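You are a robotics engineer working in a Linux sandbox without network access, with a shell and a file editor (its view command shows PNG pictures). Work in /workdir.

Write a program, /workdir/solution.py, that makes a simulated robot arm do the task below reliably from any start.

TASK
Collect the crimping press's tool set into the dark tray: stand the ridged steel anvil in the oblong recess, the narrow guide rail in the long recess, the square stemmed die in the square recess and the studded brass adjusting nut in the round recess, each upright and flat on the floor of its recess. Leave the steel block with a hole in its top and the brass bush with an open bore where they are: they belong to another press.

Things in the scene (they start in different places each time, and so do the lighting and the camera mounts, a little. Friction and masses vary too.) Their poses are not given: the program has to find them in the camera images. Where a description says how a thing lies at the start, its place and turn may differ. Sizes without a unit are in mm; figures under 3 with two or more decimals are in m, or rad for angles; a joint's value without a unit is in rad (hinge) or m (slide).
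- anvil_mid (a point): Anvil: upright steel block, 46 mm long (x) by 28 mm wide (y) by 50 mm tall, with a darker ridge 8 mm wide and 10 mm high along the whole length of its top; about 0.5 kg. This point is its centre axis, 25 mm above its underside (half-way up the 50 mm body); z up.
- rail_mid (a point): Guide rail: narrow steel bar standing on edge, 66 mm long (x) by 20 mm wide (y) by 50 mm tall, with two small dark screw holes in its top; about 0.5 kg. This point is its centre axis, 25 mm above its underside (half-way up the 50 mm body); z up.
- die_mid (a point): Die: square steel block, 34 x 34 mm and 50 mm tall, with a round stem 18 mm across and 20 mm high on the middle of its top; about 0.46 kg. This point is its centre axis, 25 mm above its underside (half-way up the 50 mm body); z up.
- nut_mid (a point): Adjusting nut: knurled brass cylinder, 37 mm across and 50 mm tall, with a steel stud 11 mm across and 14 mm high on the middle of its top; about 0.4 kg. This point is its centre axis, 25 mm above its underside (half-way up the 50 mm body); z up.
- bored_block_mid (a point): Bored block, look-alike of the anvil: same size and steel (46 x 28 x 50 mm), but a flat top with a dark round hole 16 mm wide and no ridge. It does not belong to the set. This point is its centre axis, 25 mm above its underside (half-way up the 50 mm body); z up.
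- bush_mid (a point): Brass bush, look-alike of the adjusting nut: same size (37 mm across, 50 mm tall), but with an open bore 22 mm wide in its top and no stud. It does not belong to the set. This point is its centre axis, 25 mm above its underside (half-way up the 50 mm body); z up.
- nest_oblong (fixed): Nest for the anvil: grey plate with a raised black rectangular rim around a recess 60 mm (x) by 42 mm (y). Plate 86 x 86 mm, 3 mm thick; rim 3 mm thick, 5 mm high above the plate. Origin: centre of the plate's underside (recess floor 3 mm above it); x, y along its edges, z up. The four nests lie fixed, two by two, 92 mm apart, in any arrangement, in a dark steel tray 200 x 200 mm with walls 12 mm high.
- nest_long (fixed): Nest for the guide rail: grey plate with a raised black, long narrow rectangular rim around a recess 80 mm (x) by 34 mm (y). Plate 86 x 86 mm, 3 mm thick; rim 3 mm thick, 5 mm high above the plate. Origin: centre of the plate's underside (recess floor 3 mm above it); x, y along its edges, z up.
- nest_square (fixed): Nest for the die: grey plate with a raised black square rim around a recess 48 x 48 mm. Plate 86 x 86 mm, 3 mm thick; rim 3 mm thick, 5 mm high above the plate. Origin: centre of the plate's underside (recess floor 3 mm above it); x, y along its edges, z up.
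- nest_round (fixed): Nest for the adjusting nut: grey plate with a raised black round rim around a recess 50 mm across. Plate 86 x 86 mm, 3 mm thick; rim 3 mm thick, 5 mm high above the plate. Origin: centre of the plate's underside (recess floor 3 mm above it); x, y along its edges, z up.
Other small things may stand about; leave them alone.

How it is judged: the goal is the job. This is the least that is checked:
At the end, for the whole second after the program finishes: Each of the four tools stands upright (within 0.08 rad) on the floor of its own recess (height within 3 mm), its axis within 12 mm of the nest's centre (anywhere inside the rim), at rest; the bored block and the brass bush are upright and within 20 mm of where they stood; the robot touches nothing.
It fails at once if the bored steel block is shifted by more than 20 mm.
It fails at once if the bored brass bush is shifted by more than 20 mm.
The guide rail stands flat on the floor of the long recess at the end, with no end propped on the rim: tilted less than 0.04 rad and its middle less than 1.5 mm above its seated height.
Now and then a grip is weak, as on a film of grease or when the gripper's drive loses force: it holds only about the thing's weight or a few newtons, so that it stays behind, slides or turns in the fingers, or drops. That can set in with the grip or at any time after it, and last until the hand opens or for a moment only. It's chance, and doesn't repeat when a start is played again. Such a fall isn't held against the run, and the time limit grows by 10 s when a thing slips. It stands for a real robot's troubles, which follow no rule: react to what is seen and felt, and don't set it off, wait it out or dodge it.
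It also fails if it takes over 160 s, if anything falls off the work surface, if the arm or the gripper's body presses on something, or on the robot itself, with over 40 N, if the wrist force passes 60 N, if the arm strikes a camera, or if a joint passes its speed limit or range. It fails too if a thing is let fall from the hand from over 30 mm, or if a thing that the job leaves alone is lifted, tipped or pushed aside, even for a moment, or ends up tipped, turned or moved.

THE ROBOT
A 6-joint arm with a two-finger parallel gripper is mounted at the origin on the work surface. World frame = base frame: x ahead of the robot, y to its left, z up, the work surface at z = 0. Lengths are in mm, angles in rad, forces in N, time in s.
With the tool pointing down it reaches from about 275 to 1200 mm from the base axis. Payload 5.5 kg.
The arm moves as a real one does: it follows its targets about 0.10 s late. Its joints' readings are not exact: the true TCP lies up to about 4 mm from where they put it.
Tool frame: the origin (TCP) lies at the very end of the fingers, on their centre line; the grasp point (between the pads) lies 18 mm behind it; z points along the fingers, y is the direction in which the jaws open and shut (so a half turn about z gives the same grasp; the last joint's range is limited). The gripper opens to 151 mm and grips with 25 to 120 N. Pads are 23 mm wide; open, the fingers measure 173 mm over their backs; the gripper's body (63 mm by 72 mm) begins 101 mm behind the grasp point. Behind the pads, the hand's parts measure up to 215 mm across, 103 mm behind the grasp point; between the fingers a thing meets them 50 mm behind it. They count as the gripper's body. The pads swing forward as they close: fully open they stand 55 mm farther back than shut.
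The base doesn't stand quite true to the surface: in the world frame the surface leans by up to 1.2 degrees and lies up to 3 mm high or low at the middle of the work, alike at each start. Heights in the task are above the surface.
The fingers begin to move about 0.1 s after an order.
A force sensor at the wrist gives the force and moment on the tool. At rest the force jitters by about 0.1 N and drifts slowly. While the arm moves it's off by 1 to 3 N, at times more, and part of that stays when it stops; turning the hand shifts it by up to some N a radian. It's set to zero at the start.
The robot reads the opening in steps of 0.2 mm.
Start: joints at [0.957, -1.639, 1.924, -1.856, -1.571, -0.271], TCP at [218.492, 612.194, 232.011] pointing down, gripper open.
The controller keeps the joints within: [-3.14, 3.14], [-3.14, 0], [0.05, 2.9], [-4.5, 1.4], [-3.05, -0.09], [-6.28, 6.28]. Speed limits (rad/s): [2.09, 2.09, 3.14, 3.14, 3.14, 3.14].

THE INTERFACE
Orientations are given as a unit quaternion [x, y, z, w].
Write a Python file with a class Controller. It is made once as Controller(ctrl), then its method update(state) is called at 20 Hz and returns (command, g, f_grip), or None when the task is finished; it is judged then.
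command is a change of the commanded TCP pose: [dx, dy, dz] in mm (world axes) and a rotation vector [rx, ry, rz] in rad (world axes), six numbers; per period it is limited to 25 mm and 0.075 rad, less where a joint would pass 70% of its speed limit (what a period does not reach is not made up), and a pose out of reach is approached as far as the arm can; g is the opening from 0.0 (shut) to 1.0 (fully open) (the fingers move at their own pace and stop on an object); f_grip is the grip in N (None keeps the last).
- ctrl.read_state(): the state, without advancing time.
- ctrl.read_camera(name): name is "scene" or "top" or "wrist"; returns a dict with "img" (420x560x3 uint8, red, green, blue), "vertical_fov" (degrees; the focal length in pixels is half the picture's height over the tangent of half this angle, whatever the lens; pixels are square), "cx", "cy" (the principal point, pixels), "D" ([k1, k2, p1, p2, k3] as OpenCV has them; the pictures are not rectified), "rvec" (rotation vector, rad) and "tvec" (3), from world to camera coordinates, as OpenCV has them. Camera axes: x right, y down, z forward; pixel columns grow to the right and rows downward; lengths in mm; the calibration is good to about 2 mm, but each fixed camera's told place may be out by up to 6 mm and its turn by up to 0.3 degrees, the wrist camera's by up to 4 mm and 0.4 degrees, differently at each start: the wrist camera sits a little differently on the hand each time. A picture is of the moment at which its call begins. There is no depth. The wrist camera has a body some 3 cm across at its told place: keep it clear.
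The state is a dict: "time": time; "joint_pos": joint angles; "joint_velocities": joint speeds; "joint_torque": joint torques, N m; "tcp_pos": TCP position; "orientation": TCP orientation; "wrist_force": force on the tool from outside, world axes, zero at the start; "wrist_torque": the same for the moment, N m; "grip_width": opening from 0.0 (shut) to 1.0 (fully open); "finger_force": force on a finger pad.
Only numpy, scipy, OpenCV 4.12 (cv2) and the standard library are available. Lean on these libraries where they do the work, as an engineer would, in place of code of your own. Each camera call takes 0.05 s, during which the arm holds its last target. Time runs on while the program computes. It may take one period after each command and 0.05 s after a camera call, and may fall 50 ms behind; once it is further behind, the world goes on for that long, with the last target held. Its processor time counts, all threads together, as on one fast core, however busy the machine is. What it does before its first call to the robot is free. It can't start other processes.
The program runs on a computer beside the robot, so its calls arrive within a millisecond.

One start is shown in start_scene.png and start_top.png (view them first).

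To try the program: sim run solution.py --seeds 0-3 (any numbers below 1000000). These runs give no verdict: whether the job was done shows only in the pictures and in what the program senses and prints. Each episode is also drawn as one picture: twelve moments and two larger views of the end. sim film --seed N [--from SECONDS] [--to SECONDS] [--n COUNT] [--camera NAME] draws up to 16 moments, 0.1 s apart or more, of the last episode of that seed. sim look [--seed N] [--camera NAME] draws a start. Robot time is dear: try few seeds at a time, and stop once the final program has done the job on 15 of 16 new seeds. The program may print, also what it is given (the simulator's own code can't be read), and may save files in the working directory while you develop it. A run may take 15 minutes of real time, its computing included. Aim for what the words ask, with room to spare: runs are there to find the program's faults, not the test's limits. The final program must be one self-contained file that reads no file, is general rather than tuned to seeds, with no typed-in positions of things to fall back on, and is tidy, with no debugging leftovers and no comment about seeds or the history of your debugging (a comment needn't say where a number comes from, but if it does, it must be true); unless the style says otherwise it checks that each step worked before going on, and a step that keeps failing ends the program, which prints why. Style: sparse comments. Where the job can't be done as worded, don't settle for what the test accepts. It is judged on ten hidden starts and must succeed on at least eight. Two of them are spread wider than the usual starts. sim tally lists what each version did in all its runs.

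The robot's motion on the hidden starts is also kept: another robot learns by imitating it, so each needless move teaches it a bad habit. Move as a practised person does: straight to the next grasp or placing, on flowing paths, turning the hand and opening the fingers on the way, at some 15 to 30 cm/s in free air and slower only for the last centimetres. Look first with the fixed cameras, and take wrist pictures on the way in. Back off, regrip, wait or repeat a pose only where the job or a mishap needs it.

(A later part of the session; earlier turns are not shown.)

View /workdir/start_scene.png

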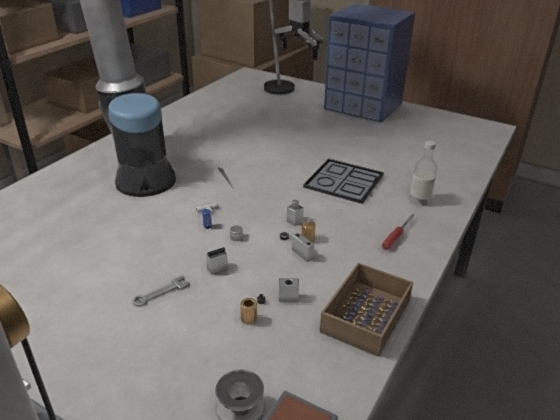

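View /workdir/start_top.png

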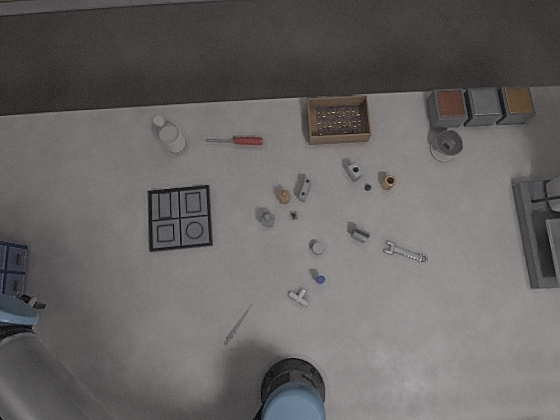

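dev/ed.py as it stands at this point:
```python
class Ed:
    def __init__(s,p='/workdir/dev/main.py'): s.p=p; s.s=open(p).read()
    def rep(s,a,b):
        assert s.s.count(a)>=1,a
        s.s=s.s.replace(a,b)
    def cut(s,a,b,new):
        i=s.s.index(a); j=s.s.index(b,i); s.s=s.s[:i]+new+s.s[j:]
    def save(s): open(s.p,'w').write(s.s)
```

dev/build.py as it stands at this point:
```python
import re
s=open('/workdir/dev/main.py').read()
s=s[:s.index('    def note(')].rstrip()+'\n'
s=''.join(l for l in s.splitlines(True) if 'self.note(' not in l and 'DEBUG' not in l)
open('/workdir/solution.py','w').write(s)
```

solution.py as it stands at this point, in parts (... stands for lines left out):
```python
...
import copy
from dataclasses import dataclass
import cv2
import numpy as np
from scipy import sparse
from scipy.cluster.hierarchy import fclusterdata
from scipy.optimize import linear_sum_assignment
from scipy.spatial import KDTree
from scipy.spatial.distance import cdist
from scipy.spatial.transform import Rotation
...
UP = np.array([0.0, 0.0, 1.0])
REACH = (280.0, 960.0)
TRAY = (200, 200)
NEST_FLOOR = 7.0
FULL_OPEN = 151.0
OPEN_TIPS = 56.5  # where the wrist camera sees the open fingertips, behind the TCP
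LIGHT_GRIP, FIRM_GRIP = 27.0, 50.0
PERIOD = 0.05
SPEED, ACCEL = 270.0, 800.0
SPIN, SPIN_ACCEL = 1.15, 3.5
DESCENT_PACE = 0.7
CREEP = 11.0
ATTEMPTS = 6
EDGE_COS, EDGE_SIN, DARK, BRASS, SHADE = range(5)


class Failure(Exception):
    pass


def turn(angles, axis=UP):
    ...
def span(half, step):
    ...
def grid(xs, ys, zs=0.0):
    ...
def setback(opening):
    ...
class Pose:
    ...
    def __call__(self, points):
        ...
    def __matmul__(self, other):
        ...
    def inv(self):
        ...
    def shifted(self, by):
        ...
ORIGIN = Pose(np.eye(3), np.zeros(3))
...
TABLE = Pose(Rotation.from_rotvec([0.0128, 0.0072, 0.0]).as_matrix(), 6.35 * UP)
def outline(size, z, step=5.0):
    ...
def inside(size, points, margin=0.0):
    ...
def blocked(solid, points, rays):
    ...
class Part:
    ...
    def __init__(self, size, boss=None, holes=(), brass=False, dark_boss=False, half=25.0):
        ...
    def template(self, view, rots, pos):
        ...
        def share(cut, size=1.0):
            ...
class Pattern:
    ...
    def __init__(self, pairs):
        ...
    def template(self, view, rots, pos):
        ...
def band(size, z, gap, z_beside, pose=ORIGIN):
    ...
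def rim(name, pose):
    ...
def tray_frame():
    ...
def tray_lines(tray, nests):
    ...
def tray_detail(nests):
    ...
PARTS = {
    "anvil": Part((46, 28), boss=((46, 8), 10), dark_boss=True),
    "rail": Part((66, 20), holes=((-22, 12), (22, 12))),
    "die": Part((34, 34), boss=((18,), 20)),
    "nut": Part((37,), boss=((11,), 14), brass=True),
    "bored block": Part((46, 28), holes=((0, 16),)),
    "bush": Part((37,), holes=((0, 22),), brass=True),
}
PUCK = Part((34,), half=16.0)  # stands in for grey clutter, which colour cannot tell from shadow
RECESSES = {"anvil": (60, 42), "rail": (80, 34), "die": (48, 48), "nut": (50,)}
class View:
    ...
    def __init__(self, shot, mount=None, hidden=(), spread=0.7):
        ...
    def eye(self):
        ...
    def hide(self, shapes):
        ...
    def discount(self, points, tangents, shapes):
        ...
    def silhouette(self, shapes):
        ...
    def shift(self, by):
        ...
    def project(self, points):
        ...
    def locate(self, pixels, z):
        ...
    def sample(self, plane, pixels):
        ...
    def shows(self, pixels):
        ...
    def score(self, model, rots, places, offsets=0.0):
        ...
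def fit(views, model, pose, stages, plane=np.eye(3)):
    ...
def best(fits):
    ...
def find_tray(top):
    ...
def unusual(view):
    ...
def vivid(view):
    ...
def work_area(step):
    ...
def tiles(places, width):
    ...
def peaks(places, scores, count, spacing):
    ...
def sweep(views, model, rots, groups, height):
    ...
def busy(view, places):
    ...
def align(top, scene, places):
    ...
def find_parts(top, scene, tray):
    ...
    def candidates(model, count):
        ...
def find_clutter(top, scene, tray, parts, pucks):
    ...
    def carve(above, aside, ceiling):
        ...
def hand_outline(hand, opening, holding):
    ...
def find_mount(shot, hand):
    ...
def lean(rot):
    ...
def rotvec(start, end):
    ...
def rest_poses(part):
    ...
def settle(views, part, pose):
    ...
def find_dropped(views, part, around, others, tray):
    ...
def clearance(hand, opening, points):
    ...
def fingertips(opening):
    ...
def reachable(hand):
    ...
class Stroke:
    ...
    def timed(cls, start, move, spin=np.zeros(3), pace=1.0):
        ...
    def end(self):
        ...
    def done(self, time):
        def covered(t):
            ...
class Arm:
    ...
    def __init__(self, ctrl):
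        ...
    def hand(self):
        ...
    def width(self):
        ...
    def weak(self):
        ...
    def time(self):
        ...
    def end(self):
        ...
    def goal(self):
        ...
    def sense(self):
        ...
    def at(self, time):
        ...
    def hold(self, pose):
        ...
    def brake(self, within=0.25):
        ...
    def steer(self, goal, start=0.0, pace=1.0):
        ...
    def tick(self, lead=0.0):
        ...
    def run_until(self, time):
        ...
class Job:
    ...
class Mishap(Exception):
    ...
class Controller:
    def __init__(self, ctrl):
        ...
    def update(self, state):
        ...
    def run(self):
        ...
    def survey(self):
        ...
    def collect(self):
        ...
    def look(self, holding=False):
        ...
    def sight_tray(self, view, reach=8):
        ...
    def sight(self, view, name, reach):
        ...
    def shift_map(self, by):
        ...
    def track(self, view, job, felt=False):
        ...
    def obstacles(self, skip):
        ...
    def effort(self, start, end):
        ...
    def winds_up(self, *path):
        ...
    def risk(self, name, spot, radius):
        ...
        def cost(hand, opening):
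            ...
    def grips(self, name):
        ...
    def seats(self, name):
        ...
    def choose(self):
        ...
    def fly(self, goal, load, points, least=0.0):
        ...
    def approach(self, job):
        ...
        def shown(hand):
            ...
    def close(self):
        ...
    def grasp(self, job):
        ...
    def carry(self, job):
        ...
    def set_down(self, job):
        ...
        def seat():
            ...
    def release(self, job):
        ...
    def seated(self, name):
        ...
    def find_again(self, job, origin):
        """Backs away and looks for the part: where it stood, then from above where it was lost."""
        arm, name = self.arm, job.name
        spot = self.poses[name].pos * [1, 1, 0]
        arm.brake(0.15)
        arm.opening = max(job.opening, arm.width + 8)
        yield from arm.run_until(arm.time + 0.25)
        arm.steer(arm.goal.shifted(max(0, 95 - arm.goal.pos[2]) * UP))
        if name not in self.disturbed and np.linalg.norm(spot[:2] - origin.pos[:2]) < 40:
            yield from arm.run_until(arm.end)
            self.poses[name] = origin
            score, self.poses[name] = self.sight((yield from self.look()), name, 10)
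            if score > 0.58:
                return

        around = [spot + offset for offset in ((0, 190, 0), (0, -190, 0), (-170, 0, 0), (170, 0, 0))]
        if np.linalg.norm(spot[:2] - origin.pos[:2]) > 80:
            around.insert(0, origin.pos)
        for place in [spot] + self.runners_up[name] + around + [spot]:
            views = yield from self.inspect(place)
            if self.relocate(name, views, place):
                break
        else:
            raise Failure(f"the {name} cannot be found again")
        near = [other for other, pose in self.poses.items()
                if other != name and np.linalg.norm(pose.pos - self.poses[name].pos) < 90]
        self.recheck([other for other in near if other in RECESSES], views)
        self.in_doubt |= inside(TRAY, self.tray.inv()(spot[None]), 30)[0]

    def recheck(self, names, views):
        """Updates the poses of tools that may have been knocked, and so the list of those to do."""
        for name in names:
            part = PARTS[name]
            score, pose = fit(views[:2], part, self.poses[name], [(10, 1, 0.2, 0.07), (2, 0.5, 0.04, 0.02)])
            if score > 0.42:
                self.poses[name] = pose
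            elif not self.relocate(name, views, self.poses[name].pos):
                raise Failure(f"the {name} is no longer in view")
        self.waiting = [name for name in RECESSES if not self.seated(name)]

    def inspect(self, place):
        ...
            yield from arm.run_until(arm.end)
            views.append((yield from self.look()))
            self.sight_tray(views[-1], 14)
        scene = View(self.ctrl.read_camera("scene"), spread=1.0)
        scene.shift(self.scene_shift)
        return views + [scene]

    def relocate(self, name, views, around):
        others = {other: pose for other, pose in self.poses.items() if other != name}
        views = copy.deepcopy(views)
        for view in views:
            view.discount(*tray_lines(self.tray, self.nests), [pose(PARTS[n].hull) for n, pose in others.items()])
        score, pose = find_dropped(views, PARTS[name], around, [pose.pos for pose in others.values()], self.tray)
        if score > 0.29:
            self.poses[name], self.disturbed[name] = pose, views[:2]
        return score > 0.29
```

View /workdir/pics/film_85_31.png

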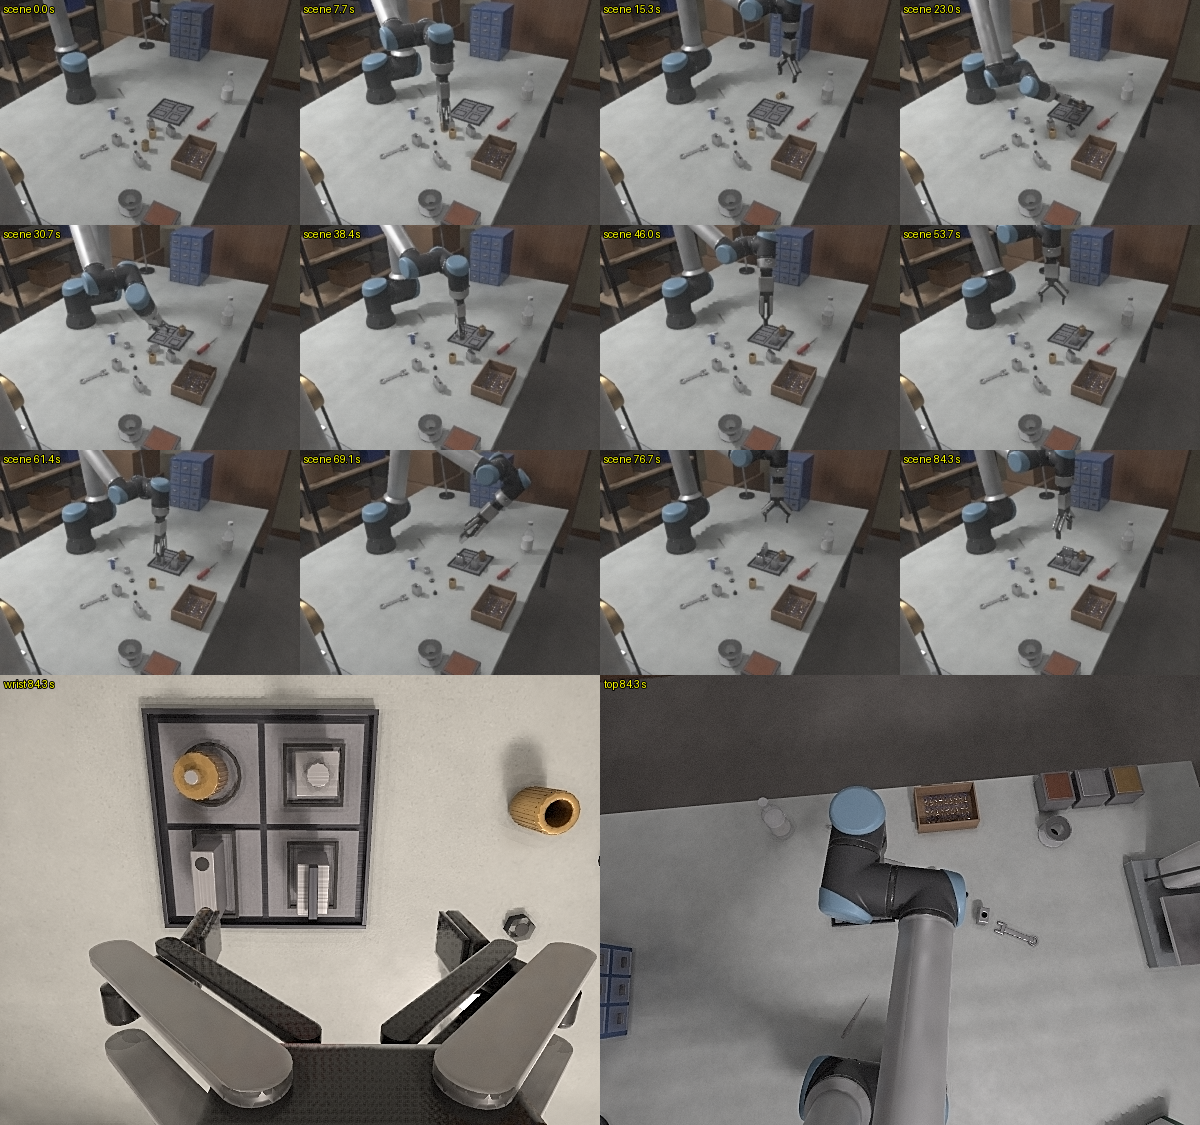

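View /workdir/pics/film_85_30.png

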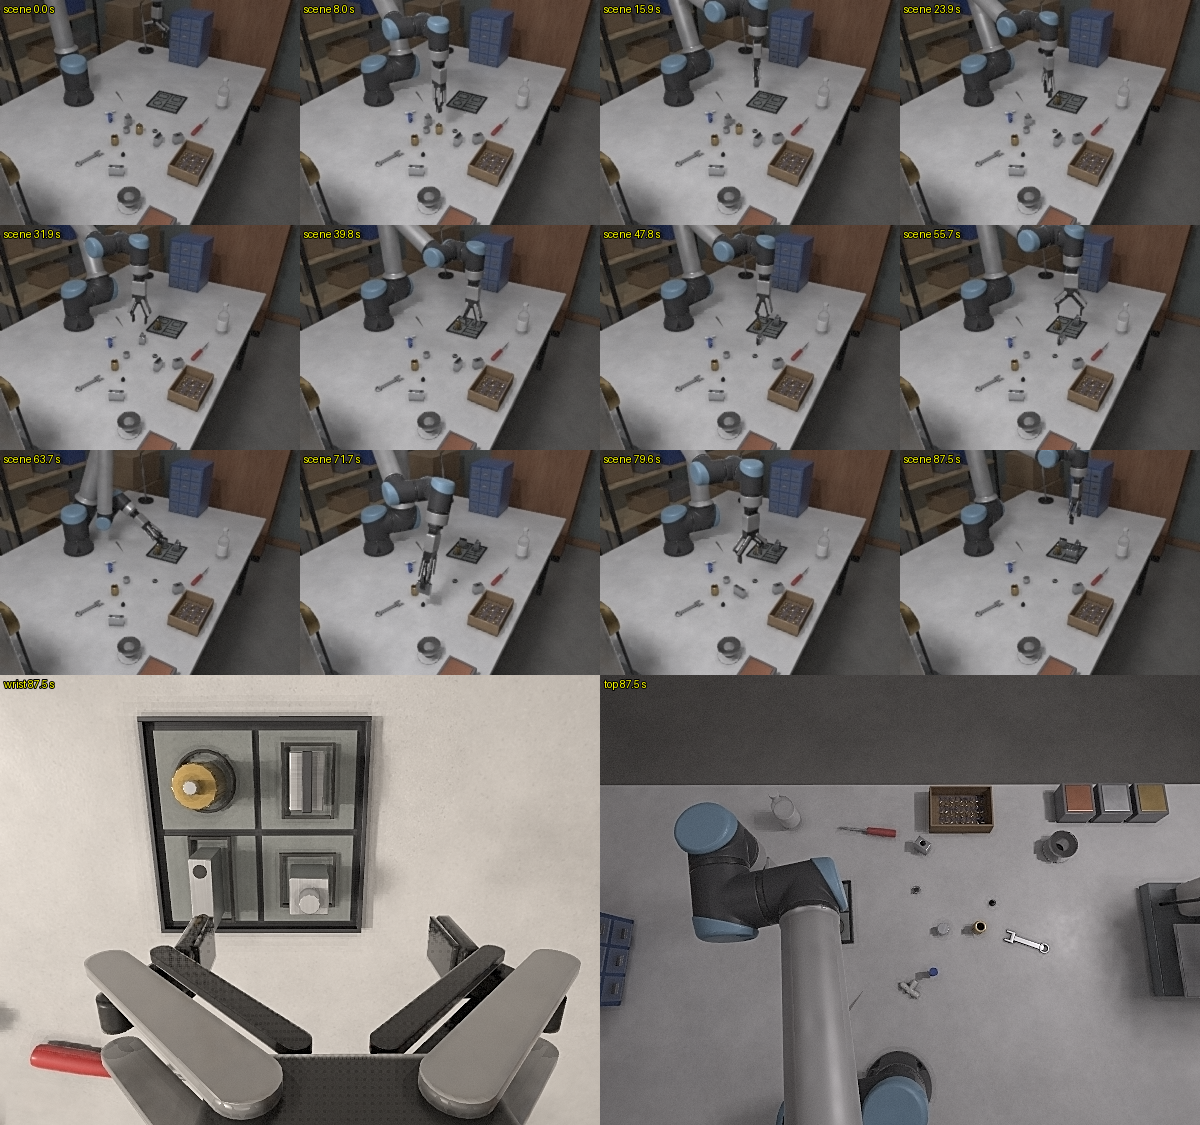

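```bash
cd /workdir && PYTHONPATH=dev python3 - <<'E'
from ed import Ed; e=Ed()
e.rep('''        for place in [spot] + self.runners_up[name] + around + [spot]:
            views = yield from self.inspect(place)
            if self.relocate(name, views, place):
''','''        searches = [(place, CLEAR_MATCH) for place in [spot] + self.runners_up[name] + around]
        for place, least in searches + [(spot, FAINT_MATCH)]:
            views = yield from self.inspect(place)
            if self.relocate(name, views, place, least):
''')
e.rep("elif not self.relocate(name, views, self.poses[name].pos):","elif not self.relocate(name, views, self.poses[name].pos, FAINT_MATCH):")
e.rep("def relocate(self, name, views, around):","def relocate(self, name, views, around, least):")
e.rep("        if score > 0.29:\n","        if score > least:\n")
e.rep("return score > 0.29","return score > least")
e.rep("ATTEMPTS = 6\n","ATTEMPTS = 6\nCLEAR_MATCH, FAINT_MATCH = 0.34, 0.27\n")
e.save()
E
python3 dev/build.py; python3 -m py_compile solution.py; python3 -m pyflakes solution.py; grep -nE "DEBUG|note|seed|open\(" solution.py; awk 'length>120' solution.py; wc -l solution.py; grep -n "#" solution.py; tail -5 solution.py
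sim run solution.py --seeds 200-207 | tee final1.txt
```

```text
1303 solution.py
25:OPEN_TIPS = 56.5  # where the wrist camera sees the open fingertips, behind the TCP
81:# The surface in the base frame, measured by touching it with the fingertips.
128:        # Rounded edges and knurling make the parts look a little slimmer than they measure.
268:PUCK = Part((34,), half=16.0)  # stands in for grey clutter, which colour cannot tell from shadow
308:        # From close by, steel mirrors the dark hand, so darkness does not mark holes there.
346:        # Written out because cv2.projectPoints also builds a Jacobian, which is too slow here.
532:            # Whatever shows from above is taken to be at least two layers high.
764:        # The controller drops whatever exceeds its limits, so steps are kept within them.
797:        self.disturbed = {}  # dropped parts, with the wrist views they were found in
849:    # Seeing
869:            # Pictures taken on the move are blurred, and count for less.
910:    # Planning
972:            # A part that cannot be righted in one go is first laid down pointing across the arm.
1049:    # Acting
1131:                # Assume that it hangs as low as it can: by the boss, or by the top of the body.
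1159:            # The fingers give a little as soon as the part slides towards their tips.
            view.discount(*tray_lines(self.tray, self.nests), [pose(PARTS[n].hull) for n, pose in others.items()])
        score, pose = find_dropped(views, PARTS[name], around, [pose.pos for pose in others.values()], self.tray)
        if score > least:
            self.poses[name], self.disturbed[name] = pose, views[:2]
        return score > least
seed 200: ran (26.86 s, 1.16 s of it while the program computed)
  peaks (forces smoothed over 0.04 s; joint_speed as a share of its limit): {'wrist_N': 10.77, 'joint_speed': 0.53}
  printed:
    All four tools are seated.
seed 201: ran (30.13 s, 1.53 s of it while the program computed)
  peaks (forces smoothed over 0.04 s; joint_speed as a share of its limit): {'wrist_N': 12.81, 'joint_speed': 0.32}
  printed:
    All four tools are seated.
seed 202: ran (28.73 s, 1.53 s of it while the program computed)
  peaks (forces smoothed over 0.04 s; joint_speed as a share of its limit): {'wrist_N': 9.36, 'joint_speed': 0.37}
  printed:
    All four tools are seated.
seed 203: ran (30.36 s, 1.56 s of it while the program computed)
  peaks (forces smoothed over 0.04 s; joint_speed as a share of its limit): {'wrist_N': 10.58, 'joint_speed': 0.34}
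  printed:
    16.8 s: the rail is not sitting right in the fingers.
    17.1 s: the rail slipped out.
    All four tools are seated.
seed 204: ran (29.01 s, 1.61 s of it while the program computed)
  peaks (forces smoothed over 0.04 s; joint_speed as a share of its limit): {'wrist_N': 11.9, 'joint_speed': 0.37}
  printed:
    All four tools are seated.
seed 205: ran (30.97 s, 4.42 s of it while the program computed)
  peaks (forces smoothed over 0.04 s; joint_speed as a share of its limit): {'wrist_N': 14.14, 'joint_speed': 0.34}
  printed:
    All four tools are seated.
seed 206: ran (28.07 s, 1.82 s of it while the program computed)
  peaks (forces smoothed over 0.04 s; joint_speed as a share of its limit): {'wrist_N': 10.73, 'joint_speed': 0.47}
  printed:
    All four tools are seated.
seed 207: ran (27.06 s, 1.51 s of it while the program computed)
  peaks (forces smoothed over 0.04 s; joint_speed as a share of its limit): {'wrist_N': 12.17, 'joint_speed': 0.49}
  printed:
    All four tools are seated.
seed 200 drawn, picture: /workdir/pics/film_93_200.png
seed 201 drawn, picture: /workdir/pics/film_93_201.png
seed 202 drawn, picture: /workdir/pics/film_93_202.png
seed 203 drawn, picture: /workdir/pics/film_93_203.png
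seed 204 drawn, picture: /workdir/pics/film_93_204.png
seed 205 drawn, picture: /workdir/pics/film_93_205.png
seed 206 drawn, picture: /workdir/pics/film_93_206.png
seed 207 drawn, picture: /workdir/pics/film_93_207.png
8 run
```

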